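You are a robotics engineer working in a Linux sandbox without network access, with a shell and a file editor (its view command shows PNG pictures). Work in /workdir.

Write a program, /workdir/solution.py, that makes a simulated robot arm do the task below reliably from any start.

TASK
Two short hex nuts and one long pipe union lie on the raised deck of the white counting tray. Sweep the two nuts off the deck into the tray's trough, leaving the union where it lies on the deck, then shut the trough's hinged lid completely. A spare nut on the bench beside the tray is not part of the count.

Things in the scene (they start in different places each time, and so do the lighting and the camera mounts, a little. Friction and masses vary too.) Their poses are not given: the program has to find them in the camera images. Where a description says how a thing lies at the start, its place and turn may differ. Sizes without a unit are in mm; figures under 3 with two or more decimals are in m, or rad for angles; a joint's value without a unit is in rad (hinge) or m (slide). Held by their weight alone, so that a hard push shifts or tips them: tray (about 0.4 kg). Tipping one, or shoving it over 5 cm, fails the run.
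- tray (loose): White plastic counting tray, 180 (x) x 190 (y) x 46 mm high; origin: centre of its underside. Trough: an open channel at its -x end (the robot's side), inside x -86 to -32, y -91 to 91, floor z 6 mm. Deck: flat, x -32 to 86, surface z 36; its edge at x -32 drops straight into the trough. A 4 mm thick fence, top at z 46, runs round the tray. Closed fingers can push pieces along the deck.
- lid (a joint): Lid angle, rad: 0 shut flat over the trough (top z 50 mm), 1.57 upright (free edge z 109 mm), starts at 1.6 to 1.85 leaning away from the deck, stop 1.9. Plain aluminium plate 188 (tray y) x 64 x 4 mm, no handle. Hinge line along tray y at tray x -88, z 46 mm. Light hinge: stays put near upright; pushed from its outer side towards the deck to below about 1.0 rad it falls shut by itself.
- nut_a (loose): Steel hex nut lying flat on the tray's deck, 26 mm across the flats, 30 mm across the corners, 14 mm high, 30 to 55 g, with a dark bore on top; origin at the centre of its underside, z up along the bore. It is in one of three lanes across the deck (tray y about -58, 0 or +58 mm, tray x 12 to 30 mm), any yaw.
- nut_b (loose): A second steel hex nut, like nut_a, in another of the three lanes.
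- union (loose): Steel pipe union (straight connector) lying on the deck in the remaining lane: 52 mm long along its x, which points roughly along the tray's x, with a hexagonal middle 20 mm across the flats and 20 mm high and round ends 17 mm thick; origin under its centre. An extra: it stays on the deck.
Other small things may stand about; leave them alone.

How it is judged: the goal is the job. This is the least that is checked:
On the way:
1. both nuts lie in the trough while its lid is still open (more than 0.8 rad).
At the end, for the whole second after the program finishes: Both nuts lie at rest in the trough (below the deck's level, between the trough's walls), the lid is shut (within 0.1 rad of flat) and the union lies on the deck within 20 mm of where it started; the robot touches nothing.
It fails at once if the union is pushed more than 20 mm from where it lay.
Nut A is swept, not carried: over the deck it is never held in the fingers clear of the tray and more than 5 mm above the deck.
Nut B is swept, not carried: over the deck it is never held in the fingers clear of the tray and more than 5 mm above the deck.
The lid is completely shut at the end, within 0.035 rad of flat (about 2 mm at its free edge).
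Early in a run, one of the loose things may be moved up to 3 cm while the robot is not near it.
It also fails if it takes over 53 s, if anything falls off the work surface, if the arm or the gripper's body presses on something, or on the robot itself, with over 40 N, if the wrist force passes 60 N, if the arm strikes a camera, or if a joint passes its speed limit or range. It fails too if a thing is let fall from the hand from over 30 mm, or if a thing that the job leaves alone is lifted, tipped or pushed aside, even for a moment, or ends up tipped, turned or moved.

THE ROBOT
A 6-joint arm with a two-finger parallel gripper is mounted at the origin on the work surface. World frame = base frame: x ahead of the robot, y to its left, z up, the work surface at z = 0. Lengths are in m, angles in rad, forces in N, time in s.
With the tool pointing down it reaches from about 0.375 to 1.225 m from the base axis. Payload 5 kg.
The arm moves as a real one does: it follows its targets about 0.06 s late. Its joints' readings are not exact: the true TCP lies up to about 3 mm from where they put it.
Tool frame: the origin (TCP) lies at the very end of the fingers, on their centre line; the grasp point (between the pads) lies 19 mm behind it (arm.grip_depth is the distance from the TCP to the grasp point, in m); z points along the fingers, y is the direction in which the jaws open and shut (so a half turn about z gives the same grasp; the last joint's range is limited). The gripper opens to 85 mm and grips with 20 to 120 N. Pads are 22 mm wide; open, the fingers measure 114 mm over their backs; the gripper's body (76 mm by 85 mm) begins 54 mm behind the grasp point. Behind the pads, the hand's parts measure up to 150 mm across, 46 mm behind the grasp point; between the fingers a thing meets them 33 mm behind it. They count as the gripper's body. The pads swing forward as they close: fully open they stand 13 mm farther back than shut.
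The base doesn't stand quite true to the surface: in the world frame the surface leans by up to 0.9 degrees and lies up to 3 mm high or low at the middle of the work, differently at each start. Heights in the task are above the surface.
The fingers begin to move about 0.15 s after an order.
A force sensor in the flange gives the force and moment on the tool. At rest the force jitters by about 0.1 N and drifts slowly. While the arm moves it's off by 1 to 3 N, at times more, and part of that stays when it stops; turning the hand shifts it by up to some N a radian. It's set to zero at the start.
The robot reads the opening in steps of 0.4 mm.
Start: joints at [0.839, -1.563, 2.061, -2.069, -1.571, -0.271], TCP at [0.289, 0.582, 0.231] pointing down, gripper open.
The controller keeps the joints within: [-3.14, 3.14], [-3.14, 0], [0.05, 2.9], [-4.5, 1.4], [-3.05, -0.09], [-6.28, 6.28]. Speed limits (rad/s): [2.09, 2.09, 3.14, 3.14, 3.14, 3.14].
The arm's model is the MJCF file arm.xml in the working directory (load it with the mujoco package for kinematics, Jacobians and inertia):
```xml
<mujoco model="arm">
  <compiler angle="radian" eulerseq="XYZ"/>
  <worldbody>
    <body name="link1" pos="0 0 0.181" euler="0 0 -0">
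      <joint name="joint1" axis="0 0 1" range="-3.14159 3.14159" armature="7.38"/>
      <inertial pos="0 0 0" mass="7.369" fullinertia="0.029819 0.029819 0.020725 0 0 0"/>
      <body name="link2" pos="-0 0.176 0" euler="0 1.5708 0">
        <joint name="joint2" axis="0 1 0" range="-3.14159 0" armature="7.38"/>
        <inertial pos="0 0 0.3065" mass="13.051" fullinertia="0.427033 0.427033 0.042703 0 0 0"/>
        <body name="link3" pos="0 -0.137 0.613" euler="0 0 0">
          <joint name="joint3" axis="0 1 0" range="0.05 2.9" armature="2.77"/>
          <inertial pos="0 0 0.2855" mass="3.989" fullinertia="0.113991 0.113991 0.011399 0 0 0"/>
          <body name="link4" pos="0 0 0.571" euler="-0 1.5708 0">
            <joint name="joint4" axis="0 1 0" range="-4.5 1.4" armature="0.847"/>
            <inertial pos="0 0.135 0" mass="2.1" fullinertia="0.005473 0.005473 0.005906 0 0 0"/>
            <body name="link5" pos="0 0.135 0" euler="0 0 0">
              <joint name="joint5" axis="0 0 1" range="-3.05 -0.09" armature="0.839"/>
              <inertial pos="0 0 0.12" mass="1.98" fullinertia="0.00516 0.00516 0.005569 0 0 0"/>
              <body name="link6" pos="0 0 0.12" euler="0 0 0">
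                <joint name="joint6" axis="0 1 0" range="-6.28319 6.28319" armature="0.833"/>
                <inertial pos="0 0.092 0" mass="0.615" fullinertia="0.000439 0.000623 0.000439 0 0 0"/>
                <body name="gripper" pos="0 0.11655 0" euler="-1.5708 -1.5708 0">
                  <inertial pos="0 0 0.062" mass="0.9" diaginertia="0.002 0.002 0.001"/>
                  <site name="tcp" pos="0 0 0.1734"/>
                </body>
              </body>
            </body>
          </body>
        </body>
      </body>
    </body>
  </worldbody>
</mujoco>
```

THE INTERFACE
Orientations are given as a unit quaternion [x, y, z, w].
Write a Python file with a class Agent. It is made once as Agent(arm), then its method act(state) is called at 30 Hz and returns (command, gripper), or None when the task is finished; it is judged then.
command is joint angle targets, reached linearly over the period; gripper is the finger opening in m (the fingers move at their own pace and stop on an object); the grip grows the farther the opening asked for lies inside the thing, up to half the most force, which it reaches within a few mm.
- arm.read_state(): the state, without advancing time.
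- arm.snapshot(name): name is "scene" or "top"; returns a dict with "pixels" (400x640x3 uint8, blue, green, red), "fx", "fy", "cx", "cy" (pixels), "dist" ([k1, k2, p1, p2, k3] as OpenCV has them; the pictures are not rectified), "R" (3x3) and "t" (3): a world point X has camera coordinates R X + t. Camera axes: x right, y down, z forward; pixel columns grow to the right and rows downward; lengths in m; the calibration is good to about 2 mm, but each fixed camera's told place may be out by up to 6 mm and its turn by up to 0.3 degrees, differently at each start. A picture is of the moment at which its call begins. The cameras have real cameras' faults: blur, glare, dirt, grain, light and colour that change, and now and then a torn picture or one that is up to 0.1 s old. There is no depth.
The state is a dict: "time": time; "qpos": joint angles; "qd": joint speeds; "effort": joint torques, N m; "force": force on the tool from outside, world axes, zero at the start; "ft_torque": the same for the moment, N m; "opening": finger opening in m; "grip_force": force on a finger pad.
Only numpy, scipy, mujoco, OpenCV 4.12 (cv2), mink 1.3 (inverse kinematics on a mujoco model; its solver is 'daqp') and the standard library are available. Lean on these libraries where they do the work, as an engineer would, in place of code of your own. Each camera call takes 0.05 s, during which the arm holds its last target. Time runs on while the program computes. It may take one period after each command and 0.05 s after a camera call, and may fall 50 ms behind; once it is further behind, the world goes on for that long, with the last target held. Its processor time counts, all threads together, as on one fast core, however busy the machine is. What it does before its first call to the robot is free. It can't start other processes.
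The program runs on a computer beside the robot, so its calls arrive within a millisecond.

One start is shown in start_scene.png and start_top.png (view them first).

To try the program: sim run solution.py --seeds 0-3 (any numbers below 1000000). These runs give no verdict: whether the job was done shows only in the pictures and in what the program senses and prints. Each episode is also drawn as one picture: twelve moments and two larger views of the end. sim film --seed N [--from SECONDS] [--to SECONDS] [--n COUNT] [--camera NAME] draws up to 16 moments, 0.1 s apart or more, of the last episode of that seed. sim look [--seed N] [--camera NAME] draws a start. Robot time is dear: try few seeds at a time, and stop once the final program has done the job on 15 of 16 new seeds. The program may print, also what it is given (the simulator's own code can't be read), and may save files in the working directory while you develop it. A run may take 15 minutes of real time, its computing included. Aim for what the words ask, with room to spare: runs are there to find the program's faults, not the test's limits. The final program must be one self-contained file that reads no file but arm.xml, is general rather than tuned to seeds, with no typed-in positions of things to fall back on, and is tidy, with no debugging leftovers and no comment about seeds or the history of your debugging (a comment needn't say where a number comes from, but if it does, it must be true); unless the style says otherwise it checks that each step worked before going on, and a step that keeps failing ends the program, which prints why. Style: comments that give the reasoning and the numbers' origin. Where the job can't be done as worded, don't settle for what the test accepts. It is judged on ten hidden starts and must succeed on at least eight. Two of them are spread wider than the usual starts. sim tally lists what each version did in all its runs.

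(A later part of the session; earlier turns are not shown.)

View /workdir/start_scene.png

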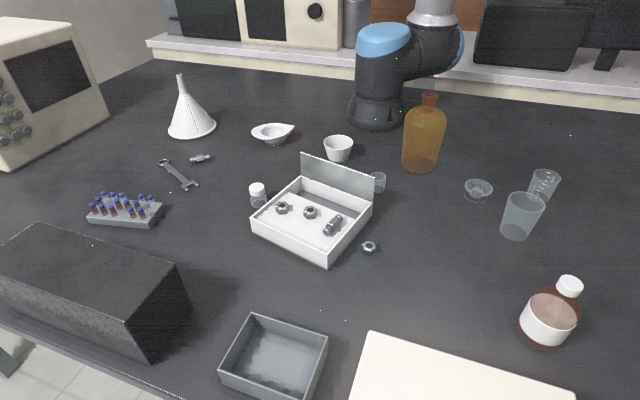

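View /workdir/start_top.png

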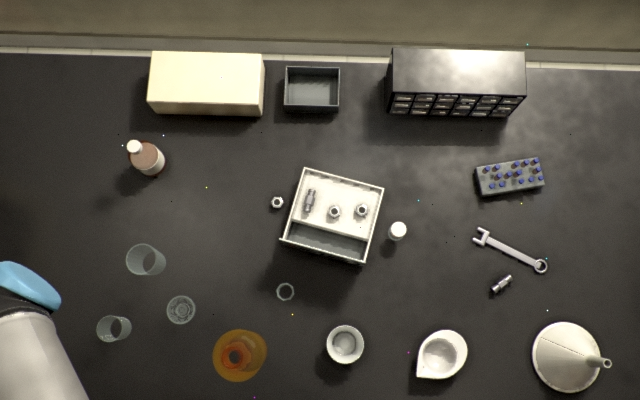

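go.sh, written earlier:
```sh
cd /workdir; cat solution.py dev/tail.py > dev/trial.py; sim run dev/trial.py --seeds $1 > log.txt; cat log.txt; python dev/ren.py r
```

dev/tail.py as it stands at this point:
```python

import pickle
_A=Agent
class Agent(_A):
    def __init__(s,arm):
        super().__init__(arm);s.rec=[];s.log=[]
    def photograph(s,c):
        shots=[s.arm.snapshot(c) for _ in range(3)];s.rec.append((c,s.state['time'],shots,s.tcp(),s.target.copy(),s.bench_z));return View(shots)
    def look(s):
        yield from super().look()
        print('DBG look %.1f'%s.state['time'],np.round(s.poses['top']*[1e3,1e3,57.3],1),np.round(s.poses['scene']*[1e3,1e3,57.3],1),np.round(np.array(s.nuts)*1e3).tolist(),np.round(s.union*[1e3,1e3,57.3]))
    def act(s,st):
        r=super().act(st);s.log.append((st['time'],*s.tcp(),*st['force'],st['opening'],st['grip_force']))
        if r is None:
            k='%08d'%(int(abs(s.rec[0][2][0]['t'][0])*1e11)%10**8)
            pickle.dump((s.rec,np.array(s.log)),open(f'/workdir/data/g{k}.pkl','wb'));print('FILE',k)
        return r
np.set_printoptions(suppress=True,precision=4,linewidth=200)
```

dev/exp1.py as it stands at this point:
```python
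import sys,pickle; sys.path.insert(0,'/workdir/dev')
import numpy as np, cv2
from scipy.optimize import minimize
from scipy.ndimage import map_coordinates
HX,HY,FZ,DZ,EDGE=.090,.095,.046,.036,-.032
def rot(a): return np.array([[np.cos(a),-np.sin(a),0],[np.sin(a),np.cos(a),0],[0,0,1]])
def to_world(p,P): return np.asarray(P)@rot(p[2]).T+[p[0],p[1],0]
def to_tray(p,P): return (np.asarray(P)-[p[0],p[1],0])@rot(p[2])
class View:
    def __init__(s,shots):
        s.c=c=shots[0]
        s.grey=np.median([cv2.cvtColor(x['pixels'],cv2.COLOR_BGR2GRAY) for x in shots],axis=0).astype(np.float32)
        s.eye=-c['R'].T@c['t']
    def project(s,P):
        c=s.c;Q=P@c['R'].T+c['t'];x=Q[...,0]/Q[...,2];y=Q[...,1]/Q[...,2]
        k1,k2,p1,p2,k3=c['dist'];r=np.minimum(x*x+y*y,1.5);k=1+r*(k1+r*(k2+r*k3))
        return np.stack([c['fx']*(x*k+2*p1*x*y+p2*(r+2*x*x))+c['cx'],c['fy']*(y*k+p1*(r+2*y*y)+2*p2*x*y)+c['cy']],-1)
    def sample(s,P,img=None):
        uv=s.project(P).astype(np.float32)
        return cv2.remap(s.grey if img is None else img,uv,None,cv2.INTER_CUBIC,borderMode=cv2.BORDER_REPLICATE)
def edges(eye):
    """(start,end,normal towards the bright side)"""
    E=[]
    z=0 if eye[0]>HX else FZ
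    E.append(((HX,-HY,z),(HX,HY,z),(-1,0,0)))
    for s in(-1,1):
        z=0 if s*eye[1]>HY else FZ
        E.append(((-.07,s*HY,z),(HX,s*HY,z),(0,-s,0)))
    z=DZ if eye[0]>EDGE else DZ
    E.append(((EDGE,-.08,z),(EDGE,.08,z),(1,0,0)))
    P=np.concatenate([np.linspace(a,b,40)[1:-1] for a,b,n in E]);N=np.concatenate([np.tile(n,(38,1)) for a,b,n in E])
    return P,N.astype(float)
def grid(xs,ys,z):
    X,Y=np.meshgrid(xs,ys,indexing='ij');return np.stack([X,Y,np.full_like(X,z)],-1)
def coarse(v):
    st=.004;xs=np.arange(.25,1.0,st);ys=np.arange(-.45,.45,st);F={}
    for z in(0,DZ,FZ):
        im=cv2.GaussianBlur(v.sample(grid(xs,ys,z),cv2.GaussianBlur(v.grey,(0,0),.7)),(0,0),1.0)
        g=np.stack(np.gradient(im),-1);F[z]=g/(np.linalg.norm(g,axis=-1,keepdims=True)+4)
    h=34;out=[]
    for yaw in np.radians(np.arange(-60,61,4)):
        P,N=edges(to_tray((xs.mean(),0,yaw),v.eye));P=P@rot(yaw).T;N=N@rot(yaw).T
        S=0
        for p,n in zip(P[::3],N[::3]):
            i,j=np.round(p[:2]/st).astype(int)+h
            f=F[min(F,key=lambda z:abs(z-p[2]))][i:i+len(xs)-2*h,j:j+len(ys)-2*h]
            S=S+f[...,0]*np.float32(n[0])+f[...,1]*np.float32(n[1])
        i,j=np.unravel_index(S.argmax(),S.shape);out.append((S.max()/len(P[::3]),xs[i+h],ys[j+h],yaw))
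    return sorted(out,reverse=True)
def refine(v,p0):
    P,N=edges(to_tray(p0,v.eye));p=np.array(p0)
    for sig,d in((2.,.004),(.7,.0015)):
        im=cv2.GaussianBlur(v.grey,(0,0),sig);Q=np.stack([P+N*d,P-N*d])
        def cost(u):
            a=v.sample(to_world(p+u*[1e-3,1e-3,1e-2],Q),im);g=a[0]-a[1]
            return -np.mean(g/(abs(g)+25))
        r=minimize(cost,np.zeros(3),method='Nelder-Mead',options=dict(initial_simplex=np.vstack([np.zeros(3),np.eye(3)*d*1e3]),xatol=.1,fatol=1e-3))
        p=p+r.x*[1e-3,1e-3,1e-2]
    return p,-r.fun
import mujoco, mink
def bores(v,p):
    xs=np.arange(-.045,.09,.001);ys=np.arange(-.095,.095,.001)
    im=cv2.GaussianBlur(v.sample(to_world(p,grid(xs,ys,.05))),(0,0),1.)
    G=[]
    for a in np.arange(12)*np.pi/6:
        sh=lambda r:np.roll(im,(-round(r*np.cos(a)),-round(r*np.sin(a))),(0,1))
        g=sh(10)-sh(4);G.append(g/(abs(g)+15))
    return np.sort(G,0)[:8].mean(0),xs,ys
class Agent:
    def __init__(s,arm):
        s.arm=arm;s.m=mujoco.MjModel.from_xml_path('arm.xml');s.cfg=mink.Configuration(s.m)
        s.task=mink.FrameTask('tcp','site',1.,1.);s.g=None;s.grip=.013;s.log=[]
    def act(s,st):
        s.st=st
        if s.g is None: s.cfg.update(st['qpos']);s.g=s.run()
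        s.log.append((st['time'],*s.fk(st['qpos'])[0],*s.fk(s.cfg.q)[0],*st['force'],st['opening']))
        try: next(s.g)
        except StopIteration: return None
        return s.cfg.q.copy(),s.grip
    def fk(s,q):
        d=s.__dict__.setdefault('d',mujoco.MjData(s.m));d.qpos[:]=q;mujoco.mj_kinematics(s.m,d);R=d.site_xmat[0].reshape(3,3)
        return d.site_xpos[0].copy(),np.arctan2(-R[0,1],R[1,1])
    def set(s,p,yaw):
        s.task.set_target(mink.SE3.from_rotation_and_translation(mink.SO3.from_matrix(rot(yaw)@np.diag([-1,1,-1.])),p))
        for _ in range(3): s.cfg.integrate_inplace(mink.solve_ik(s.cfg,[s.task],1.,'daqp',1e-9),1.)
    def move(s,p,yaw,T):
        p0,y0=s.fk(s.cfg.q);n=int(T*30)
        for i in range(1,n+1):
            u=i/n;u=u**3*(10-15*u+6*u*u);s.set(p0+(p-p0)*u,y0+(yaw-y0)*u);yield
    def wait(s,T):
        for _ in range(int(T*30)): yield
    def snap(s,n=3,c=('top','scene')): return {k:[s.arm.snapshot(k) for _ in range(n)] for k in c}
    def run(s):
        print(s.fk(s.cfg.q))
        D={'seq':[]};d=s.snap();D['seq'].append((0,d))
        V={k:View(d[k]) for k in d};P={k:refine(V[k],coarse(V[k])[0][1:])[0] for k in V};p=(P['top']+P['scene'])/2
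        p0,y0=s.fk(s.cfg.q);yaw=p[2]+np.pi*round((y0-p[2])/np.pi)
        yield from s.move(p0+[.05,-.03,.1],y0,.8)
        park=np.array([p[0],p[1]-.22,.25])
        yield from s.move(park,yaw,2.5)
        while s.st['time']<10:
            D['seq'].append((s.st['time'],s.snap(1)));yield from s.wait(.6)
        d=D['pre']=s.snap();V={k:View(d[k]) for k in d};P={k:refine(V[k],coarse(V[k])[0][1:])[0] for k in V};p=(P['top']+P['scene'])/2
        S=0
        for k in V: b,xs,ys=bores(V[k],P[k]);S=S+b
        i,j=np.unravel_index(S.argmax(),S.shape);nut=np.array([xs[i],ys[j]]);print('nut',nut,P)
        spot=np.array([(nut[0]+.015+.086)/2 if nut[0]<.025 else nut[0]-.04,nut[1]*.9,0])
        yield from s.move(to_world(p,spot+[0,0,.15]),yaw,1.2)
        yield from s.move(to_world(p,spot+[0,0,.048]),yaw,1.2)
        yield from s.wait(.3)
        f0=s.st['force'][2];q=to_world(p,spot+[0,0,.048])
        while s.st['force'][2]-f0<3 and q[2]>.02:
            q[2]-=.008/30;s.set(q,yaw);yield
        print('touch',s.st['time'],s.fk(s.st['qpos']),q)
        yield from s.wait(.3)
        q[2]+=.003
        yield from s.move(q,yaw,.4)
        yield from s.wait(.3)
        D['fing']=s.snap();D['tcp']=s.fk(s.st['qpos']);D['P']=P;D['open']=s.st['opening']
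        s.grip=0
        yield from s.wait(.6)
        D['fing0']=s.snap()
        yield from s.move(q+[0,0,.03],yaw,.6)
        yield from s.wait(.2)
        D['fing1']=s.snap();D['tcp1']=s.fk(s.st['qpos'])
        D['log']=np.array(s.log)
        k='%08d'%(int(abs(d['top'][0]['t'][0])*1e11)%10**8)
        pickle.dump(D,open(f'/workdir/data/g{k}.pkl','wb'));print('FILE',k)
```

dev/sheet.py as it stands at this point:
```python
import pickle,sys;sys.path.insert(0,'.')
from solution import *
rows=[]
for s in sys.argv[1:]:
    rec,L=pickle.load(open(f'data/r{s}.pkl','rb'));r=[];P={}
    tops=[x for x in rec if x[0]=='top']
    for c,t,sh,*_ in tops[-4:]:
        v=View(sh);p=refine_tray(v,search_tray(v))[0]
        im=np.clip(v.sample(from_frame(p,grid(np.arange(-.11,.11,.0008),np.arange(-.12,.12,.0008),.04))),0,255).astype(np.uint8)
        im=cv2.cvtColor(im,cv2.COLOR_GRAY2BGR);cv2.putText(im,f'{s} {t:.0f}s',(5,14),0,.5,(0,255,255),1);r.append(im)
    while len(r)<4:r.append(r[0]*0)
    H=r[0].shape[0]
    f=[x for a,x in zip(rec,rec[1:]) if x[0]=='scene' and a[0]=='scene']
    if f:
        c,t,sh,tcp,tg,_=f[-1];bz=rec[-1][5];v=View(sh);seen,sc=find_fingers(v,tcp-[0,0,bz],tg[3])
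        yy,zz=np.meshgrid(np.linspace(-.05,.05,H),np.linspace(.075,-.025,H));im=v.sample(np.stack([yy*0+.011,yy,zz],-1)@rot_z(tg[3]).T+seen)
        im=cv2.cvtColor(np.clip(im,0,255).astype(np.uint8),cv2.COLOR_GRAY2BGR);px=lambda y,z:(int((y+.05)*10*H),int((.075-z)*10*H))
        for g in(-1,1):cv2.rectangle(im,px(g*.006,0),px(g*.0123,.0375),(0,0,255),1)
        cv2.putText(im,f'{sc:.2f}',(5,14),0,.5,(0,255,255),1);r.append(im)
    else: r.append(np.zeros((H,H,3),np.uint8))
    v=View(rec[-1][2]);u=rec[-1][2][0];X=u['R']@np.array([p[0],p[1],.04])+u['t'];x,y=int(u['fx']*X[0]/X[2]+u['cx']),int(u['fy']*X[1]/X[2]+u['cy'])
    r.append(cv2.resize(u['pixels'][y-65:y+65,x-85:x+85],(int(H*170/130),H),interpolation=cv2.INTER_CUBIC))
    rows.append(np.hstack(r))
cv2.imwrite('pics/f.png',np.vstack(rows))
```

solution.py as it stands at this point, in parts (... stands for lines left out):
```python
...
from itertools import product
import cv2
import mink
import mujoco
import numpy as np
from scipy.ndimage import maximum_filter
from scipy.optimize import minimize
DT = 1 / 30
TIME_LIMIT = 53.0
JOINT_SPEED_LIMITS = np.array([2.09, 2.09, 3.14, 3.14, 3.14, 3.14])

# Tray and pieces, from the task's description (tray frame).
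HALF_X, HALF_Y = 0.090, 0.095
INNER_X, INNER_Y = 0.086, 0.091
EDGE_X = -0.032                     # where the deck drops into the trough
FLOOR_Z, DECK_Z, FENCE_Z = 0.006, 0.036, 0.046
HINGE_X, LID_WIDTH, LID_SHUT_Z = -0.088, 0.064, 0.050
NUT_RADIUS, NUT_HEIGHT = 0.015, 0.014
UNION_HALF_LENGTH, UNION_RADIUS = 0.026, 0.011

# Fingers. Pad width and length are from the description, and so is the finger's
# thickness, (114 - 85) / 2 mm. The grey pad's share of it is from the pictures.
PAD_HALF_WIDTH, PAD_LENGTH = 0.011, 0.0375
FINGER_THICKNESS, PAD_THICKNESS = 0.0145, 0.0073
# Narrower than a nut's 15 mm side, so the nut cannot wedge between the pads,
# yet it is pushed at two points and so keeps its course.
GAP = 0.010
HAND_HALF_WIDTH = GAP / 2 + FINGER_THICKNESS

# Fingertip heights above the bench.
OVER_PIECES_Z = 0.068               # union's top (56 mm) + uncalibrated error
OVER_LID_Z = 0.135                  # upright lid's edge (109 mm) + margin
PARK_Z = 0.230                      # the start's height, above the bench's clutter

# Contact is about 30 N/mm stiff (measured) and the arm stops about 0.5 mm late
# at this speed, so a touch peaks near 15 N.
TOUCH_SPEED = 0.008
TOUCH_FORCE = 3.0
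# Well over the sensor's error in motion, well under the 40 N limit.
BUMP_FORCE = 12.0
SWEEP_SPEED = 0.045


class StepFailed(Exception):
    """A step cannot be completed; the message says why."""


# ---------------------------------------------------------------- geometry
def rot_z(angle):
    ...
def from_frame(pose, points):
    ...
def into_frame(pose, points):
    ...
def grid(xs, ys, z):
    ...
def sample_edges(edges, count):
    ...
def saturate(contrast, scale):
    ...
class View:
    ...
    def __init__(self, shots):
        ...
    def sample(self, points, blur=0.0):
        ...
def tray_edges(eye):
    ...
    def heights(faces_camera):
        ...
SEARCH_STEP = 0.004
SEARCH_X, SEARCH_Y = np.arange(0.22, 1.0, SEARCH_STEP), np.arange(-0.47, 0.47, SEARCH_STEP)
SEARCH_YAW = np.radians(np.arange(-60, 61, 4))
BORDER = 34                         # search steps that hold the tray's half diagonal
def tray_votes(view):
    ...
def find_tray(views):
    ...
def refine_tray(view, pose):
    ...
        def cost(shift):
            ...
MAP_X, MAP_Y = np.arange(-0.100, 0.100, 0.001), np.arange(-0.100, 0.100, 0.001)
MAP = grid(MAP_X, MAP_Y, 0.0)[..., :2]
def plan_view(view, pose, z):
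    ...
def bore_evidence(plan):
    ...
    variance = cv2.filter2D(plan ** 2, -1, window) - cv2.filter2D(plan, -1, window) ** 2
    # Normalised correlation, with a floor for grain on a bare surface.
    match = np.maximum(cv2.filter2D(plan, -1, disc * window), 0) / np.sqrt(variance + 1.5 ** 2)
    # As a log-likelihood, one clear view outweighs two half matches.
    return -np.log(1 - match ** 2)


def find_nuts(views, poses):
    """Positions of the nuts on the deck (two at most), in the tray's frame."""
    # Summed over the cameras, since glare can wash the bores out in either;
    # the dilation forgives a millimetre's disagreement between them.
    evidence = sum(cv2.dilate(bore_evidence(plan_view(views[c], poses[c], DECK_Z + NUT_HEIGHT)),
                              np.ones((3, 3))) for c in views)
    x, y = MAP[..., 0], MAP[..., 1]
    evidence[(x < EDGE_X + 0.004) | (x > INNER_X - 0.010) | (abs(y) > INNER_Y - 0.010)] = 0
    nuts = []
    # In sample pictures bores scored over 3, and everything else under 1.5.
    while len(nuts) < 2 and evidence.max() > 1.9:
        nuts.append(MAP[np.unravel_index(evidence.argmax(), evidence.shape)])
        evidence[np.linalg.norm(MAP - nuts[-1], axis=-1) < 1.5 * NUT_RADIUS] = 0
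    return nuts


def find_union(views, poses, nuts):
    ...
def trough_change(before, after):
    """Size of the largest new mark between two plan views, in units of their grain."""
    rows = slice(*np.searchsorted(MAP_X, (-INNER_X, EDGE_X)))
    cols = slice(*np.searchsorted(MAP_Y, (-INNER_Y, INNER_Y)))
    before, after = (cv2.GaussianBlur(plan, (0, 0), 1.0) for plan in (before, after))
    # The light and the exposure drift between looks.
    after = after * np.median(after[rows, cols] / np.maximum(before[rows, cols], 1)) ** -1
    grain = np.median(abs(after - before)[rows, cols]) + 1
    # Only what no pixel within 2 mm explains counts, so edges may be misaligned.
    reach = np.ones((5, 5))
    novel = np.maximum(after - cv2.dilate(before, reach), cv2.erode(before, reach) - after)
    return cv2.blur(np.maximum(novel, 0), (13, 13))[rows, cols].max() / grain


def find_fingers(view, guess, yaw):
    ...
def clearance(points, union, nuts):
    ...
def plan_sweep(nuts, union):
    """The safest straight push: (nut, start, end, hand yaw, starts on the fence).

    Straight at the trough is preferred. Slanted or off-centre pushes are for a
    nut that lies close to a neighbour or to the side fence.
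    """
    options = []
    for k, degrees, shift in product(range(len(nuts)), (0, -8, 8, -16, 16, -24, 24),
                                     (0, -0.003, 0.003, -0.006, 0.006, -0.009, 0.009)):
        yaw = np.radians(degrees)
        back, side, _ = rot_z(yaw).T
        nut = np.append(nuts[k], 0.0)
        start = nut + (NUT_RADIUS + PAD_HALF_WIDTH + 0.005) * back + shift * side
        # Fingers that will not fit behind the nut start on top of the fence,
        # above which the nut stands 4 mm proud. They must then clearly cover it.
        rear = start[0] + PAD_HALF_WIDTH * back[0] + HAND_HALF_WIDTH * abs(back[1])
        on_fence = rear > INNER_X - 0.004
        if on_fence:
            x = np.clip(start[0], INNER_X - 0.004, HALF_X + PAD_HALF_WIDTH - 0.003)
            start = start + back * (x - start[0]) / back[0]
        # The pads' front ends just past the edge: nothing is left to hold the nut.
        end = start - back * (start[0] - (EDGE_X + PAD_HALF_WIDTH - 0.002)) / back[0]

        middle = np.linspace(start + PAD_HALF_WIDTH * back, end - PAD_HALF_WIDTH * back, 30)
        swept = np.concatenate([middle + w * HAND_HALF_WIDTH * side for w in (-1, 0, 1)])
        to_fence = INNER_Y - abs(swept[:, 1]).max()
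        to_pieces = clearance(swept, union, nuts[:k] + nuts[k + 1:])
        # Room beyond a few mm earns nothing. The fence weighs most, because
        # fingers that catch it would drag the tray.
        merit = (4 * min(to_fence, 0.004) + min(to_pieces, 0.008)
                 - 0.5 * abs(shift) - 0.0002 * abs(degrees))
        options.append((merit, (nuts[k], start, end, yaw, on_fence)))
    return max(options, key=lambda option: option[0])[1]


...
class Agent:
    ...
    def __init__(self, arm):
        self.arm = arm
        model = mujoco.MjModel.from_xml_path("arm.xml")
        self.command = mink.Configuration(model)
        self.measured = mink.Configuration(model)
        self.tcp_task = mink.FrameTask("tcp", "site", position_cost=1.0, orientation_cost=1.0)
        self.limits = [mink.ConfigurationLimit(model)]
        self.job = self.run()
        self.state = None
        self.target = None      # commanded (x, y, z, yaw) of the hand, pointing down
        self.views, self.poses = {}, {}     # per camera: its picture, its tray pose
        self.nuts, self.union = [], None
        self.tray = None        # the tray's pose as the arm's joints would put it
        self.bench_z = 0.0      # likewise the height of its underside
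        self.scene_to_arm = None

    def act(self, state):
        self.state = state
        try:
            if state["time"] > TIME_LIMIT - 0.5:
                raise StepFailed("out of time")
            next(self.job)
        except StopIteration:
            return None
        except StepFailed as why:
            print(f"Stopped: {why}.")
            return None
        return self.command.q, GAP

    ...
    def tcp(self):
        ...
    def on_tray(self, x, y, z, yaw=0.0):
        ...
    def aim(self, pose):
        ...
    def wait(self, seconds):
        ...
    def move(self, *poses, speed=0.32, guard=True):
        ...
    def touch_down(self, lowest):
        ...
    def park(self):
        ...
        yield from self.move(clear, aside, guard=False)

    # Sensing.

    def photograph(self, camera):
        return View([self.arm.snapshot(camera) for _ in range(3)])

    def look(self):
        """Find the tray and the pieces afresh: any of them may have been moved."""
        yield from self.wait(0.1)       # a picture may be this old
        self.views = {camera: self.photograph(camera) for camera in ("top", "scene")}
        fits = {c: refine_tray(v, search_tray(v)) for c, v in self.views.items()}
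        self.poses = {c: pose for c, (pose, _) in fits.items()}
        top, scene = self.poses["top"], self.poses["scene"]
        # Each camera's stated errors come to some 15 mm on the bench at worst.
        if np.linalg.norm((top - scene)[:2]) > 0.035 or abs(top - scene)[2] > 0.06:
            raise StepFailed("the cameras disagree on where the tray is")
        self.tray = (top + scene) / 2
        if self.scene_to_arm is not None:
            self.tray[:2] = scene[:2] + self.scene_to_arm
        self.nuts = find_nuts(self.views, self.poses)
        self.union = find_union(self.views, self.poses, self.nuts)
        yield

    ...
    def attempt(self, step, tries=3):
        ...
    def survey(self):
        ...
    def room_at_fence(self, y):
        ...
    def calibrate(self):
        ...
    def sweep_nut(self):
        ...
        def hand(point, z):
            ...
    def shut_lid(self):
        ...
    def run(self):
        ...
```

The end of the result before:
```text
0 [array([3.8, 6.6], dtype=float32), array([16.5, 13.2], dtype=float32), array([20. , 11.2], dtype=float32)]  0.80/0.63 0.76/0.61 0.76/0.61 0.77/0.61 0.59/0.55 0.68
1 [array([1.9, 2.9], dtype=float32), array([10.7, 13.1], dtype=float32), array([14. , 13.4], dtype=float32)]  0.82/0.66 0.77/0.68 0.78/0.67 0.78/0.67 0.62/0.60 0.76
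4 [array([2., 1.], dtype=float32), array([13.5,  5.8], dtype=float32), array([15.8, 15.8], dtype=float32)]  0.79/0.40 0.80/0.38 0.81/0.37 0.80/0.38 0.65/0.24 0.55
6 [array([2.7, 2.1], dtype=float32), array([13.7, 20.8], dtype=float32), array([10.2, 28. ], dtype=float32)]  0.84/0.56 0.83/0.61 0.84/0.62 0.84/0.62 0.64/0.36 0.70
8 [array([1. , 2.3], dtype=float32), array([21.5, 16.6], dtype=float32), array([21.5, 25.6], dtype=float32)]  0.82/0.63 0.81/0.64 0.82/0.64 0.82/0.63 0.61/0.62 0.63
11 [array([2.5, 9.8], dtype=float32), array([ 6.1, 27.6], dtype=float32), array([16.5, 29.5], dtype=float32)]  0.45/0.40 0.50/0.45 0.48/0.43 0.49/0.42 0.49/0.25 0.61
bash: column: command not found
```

```bash
cd /workdir; python - <<'E'
s=open('solution.py').read()
def rep(a,b):
    global s
    assert s.count(a)==1,(s.count(a),a)
    s=s.replace(a,b)
def between(a,b,new):
    global s
    i=s.index(a);j=s.index(b,i) if b else len(s);s=s[:i]+new+s[j:]
rep('''def find_nuts(views, poses):
    """Positions of the nuts on the deck (two at most), in the tray's frame."""
''','''def find_nuts(views, poses, union=None):
    """Positions of the nuts on the deck (two at most), in the tray's frame."""
''')
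rep('''    nuts = []
    # In sample pictures bores scored over 3, and everything else under 1.5.
    while len(nuts) < 2 and evidence.max() > 1.9:
''','''    if union is not None:           # its round ends are the nearest thing to a bore
        local = abs(into_frame(union, grid(MAP_X, MAP_Y, 0.0)))
        evidence[(local[..., 0] < UNION_HALF_LENGTH) & (local[..., 1] < UNION_RADIUS)] = 0
    nuts = []
    # In sample pictures bores scored over 3, and everything else under 2.
    while len(nuts) < 2 and evidence.max() > 2.2:
''')
rep("after = after * np.median(after[rows, cols] / np.maximum(before[rows, cols], 1)) ** -1","after = after / np.median((after[rows, cols] + 1) / (before[rows, cols] + 1))")
rep('(nut, start, end, hand yaw, starts on the fence)',"(the nut's index, start, end, hand yaw)")
rep('''        on_fence = rear > INNER_X - 0.004
        if on_fence:
''','''        if rear > INNER_X - 0.004:
''')
rep("(nuts[k], start, end, yaw, on_fence)","(k, start, end, yaw)")
rep("FLOOR_Z, DECK_Z, FENCE_Z = 0.006, 0.036, 0.046\nHINGE_X, LID_WIDTH, LID_SHUT_Z = -0.088, 0.064, 0.050","DECK_Z, FENCE_Z = 0.036, 0.046\nHINGE_X, LID_SHUT_Z = -0.088, 0.050")
rep("OVER_PIECES_Z = 0.068               # union's top (56 mm) + uncalibrated error\n","OVER_PIECES_Z = 0.059               # the union's top (56 mm) + margin\n")
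rep('''# Contact is about 30 N/mm stiff (measured) and the arm stops about 0.5 mm late
# at this speed, so a touch peaks near 15 N.
TOUCH_SPEED = 0.008
''','''# The stated errors of the bench's height, its lean and the arm, added up.
HEIGHT_ERROR = 0.009

# Contact is about 30 N/mm stiff (measured) and the arm stops about 0.5 mm late
# at this speed, so a touch peaks near 15 N. Much faster would near the limits.
TOUCH_SPEED = 0.009
''')
rep("SWEEP_SPEED = 0.045\n","# Slow enough that the nut tips over the edge instead of being flicked.\nSWEEP_SPEED = 0.045\n")
between("        self.views, self.poses = {}, {}","    def act(",'''        self.views, self.poses = {}, {}     # per camera: its picture, its tray pose
        self.nuts = []          # the nuts still to be swept, where they were last seen
        self.seen = []          # the nuts that the latest look showed on the deck
        self.union = None
        self.tray = None        # the tray's pose as the arm's joints would put it
        self.bench_z = 0.0      # likewise the height of its underside
        self.calibration = None     # self.tray and self.poses when last tied together

''')
rep('''            if state["time"] > TIME_LIMIT - 0.5:
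''','''            if state["time"] > TIME_LIMIT - 1.5:    # leaves the second of judging
''')
between("    def look(self):",None,'''    def tray_shift(self, since):
        """How the tray has moved from the cameras' earlier poses.

        A real move shows in both cameras, a fit upset by glare in only one, so
        the smaller is taken.
        """
        return min((self.poses[c] - since[c] for c in since), key=lambda d: np.hypot(*d[:2]))

    def trough_plans(self):
        # A nut that lands on edge has its top just below the deck.
        return [plan_view(self.views[c], self.poses[c], DECK_Z - 0.004) for c in self.views]

    def look(self):
        """Find the tray and the pieces afresh: any of them may have been moved."""
        yield from self.wait(0.1)       # a picture may be this old
        self.views = {camera: self.photograph(camera) for camera in ("top", "scene")}
        fits = find_tray(self.views)
        # The two scores came to 0.85 or more in sample pictures, glare included.
        if sum(score for _, score in fits.values()) < 0.6:
            raise StepFailed("the tray was not recognised")
        self.poses = {c: pose for c, (pose, _) in fits.items()}
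        if self.calibration is None:
            self.tray = np.mean(list(self.poses.values()), axis=0)
            self.seen = find_nuts(self.views, self.poses)
        else:
            tray, poses = self.calibration
            self.tray = tray + self.tray_shift(poses)
            self.seen = find_nuts(self.views, self.poses, self.union)
        if len(self.seen) == len(self.nuts):
            self.nuts = self.seen
        self.union = find_union(self.views, self.poses, self.seen)
        yield

    # The steps.

    def attempt(self, step, look_again=True, tries=3):
        """Run a step; after a failure stand clear and try it again."""
        for number in range(tries):
            try:
                if number and look_again:
                    yield from self.look()
                return (yield from step())
            except StepFailed as why:
                print(f"{step.__name__}, try {number + 1}: {why}.")
                if self.tray is not None:
                    yield from self.park()
        raise StepFailed(f"{step.__name__} failed {tries} times")

    def survey(self):
        yield from self.look()
        if len(self.seen) != 2:
            raise StepFailed(f"{len(self.seen)} of the two nuts seen on the deck")
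        self.nuts = self.seen

    def room_at_fence(self, y):
        return clearance(np.array([[INNER_X, y, 0.0]]), self.union, self.nuts)

    def calibrate(self):
        """Measure where the arm's joints put the tray; the cameras can be 15 mm out."""
        # The far fence is a known height, and from above it the fingers show
        # against the white deck. The middle is preferred if there is room.
        y = max((0.0, 0.03, -0.03, 0.06, -0.06), key=lambda y: min(self.room_at_fence(y), 0.04))
        self.bench_z = 0.0
        spot = self.on_tray((INNER_X + HALF_X) / 2, y, OVER_PIECES_Z + HEIGHT_ERROR)
        to_camera = self.views["scene"].eye - spot[:3]
        spot[3] = np.arctan2(to_camera[1], to_camera[0])
        yield from self.move([*spot[:2], OVER_LID_Z, spot[3]], spot)
        yield from self.wait(0.25)      # the arm's lag and the picture's age
        view, tcp = self.photograph("scene"), self.tcp()
        self.bench_z = (yield from self.touch_down(FENCE_Z - HEIGHT_ERROR)) - FENCE_Z
        yield from self.park()
        # With the height known, one camera's ray fixes the fingertips' place.
        tips, score = find_fingers(view, tcp - [0, 0, self.bench_z], spot[3])
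        print('DBG fingers', (tips - tcp) * 1e3, score, self.bench_z, self.state['time'])
        if score < 0.4:                 # true matches scored about 0.7
            raise StepFailed("the fingertips were not recognised in the picture")
        before = self.poses
        yield from self.survey()
        if np.hypot(*self.tray_shift(before)[:2]) > 0.005 or self.room_at_fence(y) < PAD_HALF_WIDTH:
            raise StepFailed("things were moved, so what was touched may not have been the fence")
        self.tray[:2] = self.poses["scene"][:2] + (tcp - tips)[:2]
        self.calibration = self.tray, self.poses

    def sweep_nut(self):
        """Push one nut off the deck, and see that it has gone into the trough."""
        k, start, end, yaw = plan_sweep(self.nuts, self.union)
        others = self.nuts[:k] + self.nuts[k + 1:]
        in_sight, trough = len(self.seen) == len(self.nuts), self.trough_plans()

        def hand(point, z):
            return self.on_tray(point[0], point[1], z, yaw)

        yield from self.move(hand(start, OVER_LID_Z), hand(start, OVER_PIECES_Z))
        # Touching here takes out the bench's lean, and tells what lies below.
        found = yield from self.touch_down(DECK_Z - 0.005)
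        print('DBG sweep', self.nuts[k], start, yaw, found, self.state['time'])
        # The fingertips ride 4 mm over the deck: low on the nut, yet clear if
        # the lean lifts the deck by 2 mm along the stroke.
        if abs(found - DECK_Z) < 0.0035:
            height = found + 0.004
            yield from self.move(hand(start, height), speed=0.015, guard=False)
        elif abs(found - FENCE_Z) < 0.0025 and start[0] > INNER_X - 0.020:
            # Skim the fence, pushing the nut's top, until the pads are well inside it.
            skim, height = found + 0.001, found - FENCE_Z + DECK_Z + 0.004
            inside = start + (end - start) * (start[0] - (INNER_X - 0.020)) / (start[0] - end[0])
            yield from self.move(hand(start, skim), speed=0.005, guard=False)
            yield from self.move(hand(inside, skim), speed=0.025)
            yield from self.move(hand(inside, height), speed=TOUCH_SPEED)
        else:
            raise StepFailed(f"the fingers came down on something {found * 1000:.0f} mm high")
        yield from self.move(hand(end, height), speed=SWEEP_SPEED)
        yield from self.wait(0.2)       # the arm's lag and the nut's fall
        yield from self.park()

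        yield from self.look()
        if len(self.seen) > len(others):
            raise StepFailed("the nut is still on the deck")
        # A new nut gave about 20 or more in sample pictures. If one is seen in
        # neither place, glare may hide it on the deck, so its lane is swept
        # again; after that the fence leaves it nowhere to be but the trough.
        change = sum(map(trough_change, trough, self.trough_plans()))
        print('DBG change', change)
        if in_sight and change < 10:
            raise StepFailed("nothing new shows in the trough")
        self.nuts = self.seen if len(self.seen) == len(others) else others

    def shut_lid(self):
        # Work at the part of the lid nearest the robot's centre line, which
        # keeps the arm from swinging far to either side.
        y = np.clip(-from_frame(self.tray, (HINGE_X, 0, 0))[1], -0.05, 0.05)
        # At its stop the lid's edge is 25 mm behind the hinge; add the pad's
        # half width and a margin. A stroke at this height passes over the
        # edge at 0.7 rad, well below the angle from which the lid falls.
        behind, over, z = HINGE_X - 0.046, EDGE_X - 0.014, FENCE_Z + 0.042
        # The approach crosses the lid while rounding its corner, so it starts higher.
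        yield from self.move(self.on_tray(behind, y, OVER_LID_Z + 0.015), self.on_tray(behind, y, z))
        yield from self.move(self.on_tray(over, y, z), speed=0.06)
        yield from self.wait(0.2)
        # Stop above a lid that might be propped on a piece.
        yield from self.move(self.on_tray(over, y, OVER_PIECES_Z + 0.003), speed=0.04)
        # The touch presses the lid home and measures it. The bench's lean can
        # account for 2.5 mm; a nut under the lid's edge would raise it by more.
        proud = (yield from self.touch_down(LID_SHUT_Z - 0.004)) - LID_SHUT_Z
        print('DBG lid', proud, self.state['time'])
        if proud > 0.003:
            raise StepFailed(f"the lid stands {proud * 1000:.0f} mm proud")
        yield from self.park()

    def run(self):
        self.command.update(self.state["qpos"])
        hand = self.command.get_transform_frame_to_world("tcp", "site")
        x_axis = hand.rotation().as_matrix()[:, 0]
        self.target = np.append(hand.translation(), np.arctan2(x_axis[1], x_axis[0]))

        yield from self.attempt(self.survey, look_again=False)
        yield from self.attempt(self.calibrate)
        while self.nuts:
            yield from self.attempt(self.sweep_nut)
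        # The tray's model is of the open tray, so there is no looking from here on.
        yield from self.attempt(self.shut_lid, look_again=False)
        print("Done: both nuts swept into the trough and the lid shut.")
''')
open('solution.py','w').write(s)
t=open('dev/tail.py').read()
t=t.replace("np.array(s.nuts)","np.array(s.seen)").replace("    def act(","""    def run(s):
        yield from super().run()
        yield from s.wait(.1);s.photograph('top');s.photograph('scene')
    def act(""")
open('dev/tail.py','w').write(t)
t=open('dev/sheet.py').read()
t=t.replace("""    for c,t,sh,*_ in tops[-4:]:
        v=View(sh);p=refine_tray(v,search_tray(v))[0]
""","""    i=[k for k,x in enumerate(rec) if x[0]=='top'][-2];p=find_tray(dict(top=View(rec[i][2]),scene=View(rec[i+1][2])))['top'][0]
    for c,t,sh,*_ in tops[-4:]:
        v=View(sh)
""")
open('dev/sheet.py','w').write(t)
E
python dev/v4.py 0 48 | awk '{print}' | grep -c 'd\[.*d\['; bash dev/go.sh 19,21,38,39,16,30 | grep -v drawn; sim tally | tail -2; python dev/sheet.py 19 21 38 39 16 30
```

View /workdir/pics/f.png

```text
48
seed 19: ran (34.31 s, 0.79 s of it while the program computed)
  peaks (forces smoothed over 0.04 s; joint_speed as a share of its limit): {'wrist_N': 21.21, 'joint_speed': 0.53}
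  printed:
    DBG look 0.6 [457.4 194.3 -17.4] [447.5 191.3 -17. ] [[18.0, 59.0], [15.0, -53.0]] [16.  4.  6.]
    DBG fingers [-8.      3.9    -2.1295] 0.7696254 0.0021294997690948364 7.0333
    DBG look 7.8 [457.6 194.3 -17.4] [447.7 191.3 -17.1] [[15.0, -53.0], [18.0, 59.0]] [16.  3.  6.]
    DBG sweep [ 0.015 -0.053] [ 0.046 -0.053  0.   ] 0.0 0.03470830991947631 12.35
    DBG look 16.7 [457.9 194.3 -17.2] [448.  191.1 -17. ] [[18.0, 59.0]] [16.  3.  6.]
    DBG change 25.182192
    DBG sweep [0.018 0.059] [0.049 0.059 0.   ] 0.0 0.036120560076838434 21.0
    DBG look 25.3 [458.3 194.3 -17.3] [448.3 191.2 -17.1] [] [16.  4.  6.]
    DBG change 25.971474
    DBG lid -0.002155801385045758 30.9417
    Done: both nuts swept into the trough and the lid shut.
    FILE 80229167
seed 21: ran (35.57 s, 0.85 s of it while the program computed)
  peaks (forces smoothed over 0.04 s; joint_speed as a share of its limit): {'wrist_N': 12.16, 'joint_speed': 0.62}
  printed:
    DBG look 0.7 [611.1   9.8 -16.5] [600.3   1.8 -16.4] [[2.0, 20.0], [51.0, 50.0]] [ 21. -56.   6.]
    DBG fingers [-4.5    -2.4    -0.4217] 0.60761374 0.00042166911558642883 8.1
    DBG look 8.7 [611.4   9.7 -16.6] [600.5   1.8 -16.5] [[2.0, 20.0], [51.0, 50.0]] [ 21. -56.   6.]
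    DBG sweep [0.002 0.02 ] [0.0318 0.0115 0.    ] -0.2792526803190927 0.03671572657322959 13.0417
    DBG look 17.2 [611.7   9.7 -16.6] [600.8   1.7 -16.5] [[51.0, 50.0]] [ 21. -56.   6.]
    DBG change 37.695137
    DBG sweep [0.051 0.05 ] [0.082 0.05  0.   ] 0.0 0.045762613015430484 20.5833
    DBG look 26.8 [612.    9.7 -16.7] [601.    1.8 -16.6] [] [ 21. -56.   6.]
    DBG change 32.702457
    DBG lid 0.0014835783780532963 32.1667
    Done: both nuts swept into the trough and the lid shut.
    FILE 36775006
seed 38: ran (37.17 s, 0.78 s of it while the program computed)
  peaks (forces smoothed over 0.04 s; joint_speed as a share of its limit): {'wrist_N': 14.61, 'joint_speed': 0.72}
  printed:
    DBG look 0.6 [ 515.  -166.     5.3] [ 503.8 -178.6    4.5] [[7.0, -61.0], [50.0, 59.0]] [19. 11.  0.]
    DBG fingers [ -8.7    -10.8     -3.6648] 0.6963574 0.003664792373702111 8.2083
    DBG look 8.9 [ 515.2 -166.1    5.4] [ 503.7 -177.7    4.5] [[50.0, 59.0], [7.0, -61.0]] [19. 11.  0.]
    DBG sweep [0.05  0.059] [0.082 0.059 0.   ] 0.0 0.04480457833718644 12.2917
    DBG look 18.7 [ 515.3 -166.2    5.2] [ 504.2 -177.3    4.5] [[7.0, -61.0]] [18. 11.  0.]
    DBG change 60.570343
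    DBG sweep [ 0.007 -0.061] [ 0.038 -0.061  0.   ] 0.0 0.03588816367619295 23.45
    DBG look 27.9 [ 515.6 -166.5    5.3] [ 503.4 -178.     4.3] [] [19. 10. -6.]
    DBG change 67.646034
    DBG lid -0.0024966203491104955 33.7667
    Done: both nuts swept into the trough and the lid shut.
    FILE 38642462
seed 39: ran (35.83 s, 0.75 s of it while the program computed)
  peaks (forces smoothed over 0.04 s; joint_speed as a share of its limit): {'wrist_N': 14.4, 'joint_speed': 0.62}
  printed:
    DBG look 0.6 [667.8 -88.1  -7.8] [668.7 -84.6  -7.6] [[41.0, 39.0], [-5.0, -3.0]] [ 22. -53.   0.]
    DBG fingers [ 2.5     1.8    -3.4137] 0.7362254 0.0034137209601130397 8.1167
    DBG look 8.7 [668.2 -88.2  -7.9] [668.9 -84.7  -7.6] [[-5.0, -3.0], [41.0, 39.0]] [ 22. -53.   0.]
    DBG sweep [-0.005 -0.003] [ 0.026 -0.003  0.   ] 0.0 0.035316248841547035 13.3167
    DBG look 17.3 [668.6 -88.4  -7.9] [669.2 -84.7  -7.6] [[41.0, 39.0]] [ 22. -53.   0.]
    DBG change 49.685127
    DBG sweep [0.041 0.039] [0.082 0.039 0.   ] 0.0 0.046612072973597776 20.6083
    DBG look 26.9 [668.7 -88.3  -7.9] [669.4 -84.8  -7.7] [] [ 22. -52.   0.]
    DBG change 49.478905
    DBG lid -0.0009066568807617748 32.5
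    Done: both nuts swept into the trough and the lid shut.
    FILE 81686730
seed 16: ran (35.46 s, 0.61 s of it while the program computed)
  peaks (forces smoothed over 0.04 s; joint_speed as a share of its limit): {'wrist_N': 13.04, 'joint_speed': 0.55}
  printed:
    DBG look 0.6 [572.8  40.4  -6.1] [579.7  49.7  -6.1] [[41.0, -57.0], [9.0, 56.0]] [11.  4. 12.]
    DBG fingers [ 3.2     5.3    -2.9944] 0.6290146 0.0029944399112680348 7.5
    DBG look 8.1 [573.   40.5  -6.2] [579.6  49.8  -6.2] [[41.0, -57.0], [9.0, 55.0]] [11.  4. 12.]
    DBG sweep [ 0.041 -0.057] [ 0.082 -0.057  0.   ] 0.0 0.046319600912321554 11.575
    DBG look 17.9 [573.1  40.4  -6.1] [579.8  49.7  -6.2] [[9.0, 55.0]] [11.  4. 12.]
    DBG change 25.72285
    DBG sweep [0.009 0.055] [0.04  0.055 0.   ] 0.0 0.03558446028067265 22.3167
    DBG look 26.4 [573.5  40.4  -6.2] [580.3  49.7  -6.2] [] [11.  4. 12.]
    DBG change 18.678606
    DBG lid -4.856925847848692e-05 31.9917
    Done: both nuts swept into the trough and the lid shut.
    FILE 23600167
seed 30: ran (36.28 s, 0.63 s of it while the program computed)
  peaks (forces smoothed over 0.04 s; joint_speed as a share of its limit): {'wrist_N': 16.6, 'joint_speed': 0.7}
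  printed:
    DBG look 0.6 [ 492.6 -100.4    3.9] [499.9 -96.2   3.5] [[18.0, 1.0], [25.0, -56.0]] [25. 62. 18.]
    DBG fingers [-1.      1.8    -0.8864] 0.7477973 0.0008863625636655464 8.0833
    DBG look 8.6 [ 492.7 -100.5    3.9] [499.8 -96.3   3.4] [[18.0, 1.0], [25.0, -56.0]] [26. 61. 12.]
    DBG sweep [0.018 0.001] [0.049 0.001 0.   ] 0.0 0.035555494341085445 13.1667
    DBG look 17.7 [ 492.9 -100.5    3.9] [499.7 -96.3   3.4] [[25.0, -56.0]] [26. 61. 12.]
    DBG change 29.280567
    DBG sweep [ 0.025 -0.056] [ 0.056 -0.056  0.   ] 0.0 0.036162646602244566 22.3417
    DBG look 27.2 [ 493.1 -100.6    3.9] [499.1 -96.6   3.4] [] [28. 61. 12.]
    DBG change 32.75184
    DBG lid -0.002199349761777658 32.9167
    Done: both nuts swept into the trough and the lid shut.
    FILE 63602947
6 run
version 7, dev/trial.py: 6 runs, on seeds 16,19,21,30,38-39; peak wrist force 21 N, highest fall 6 mm, largest shift of a thing to be left alone 12 mm
The program as it stands hasn't run.
```

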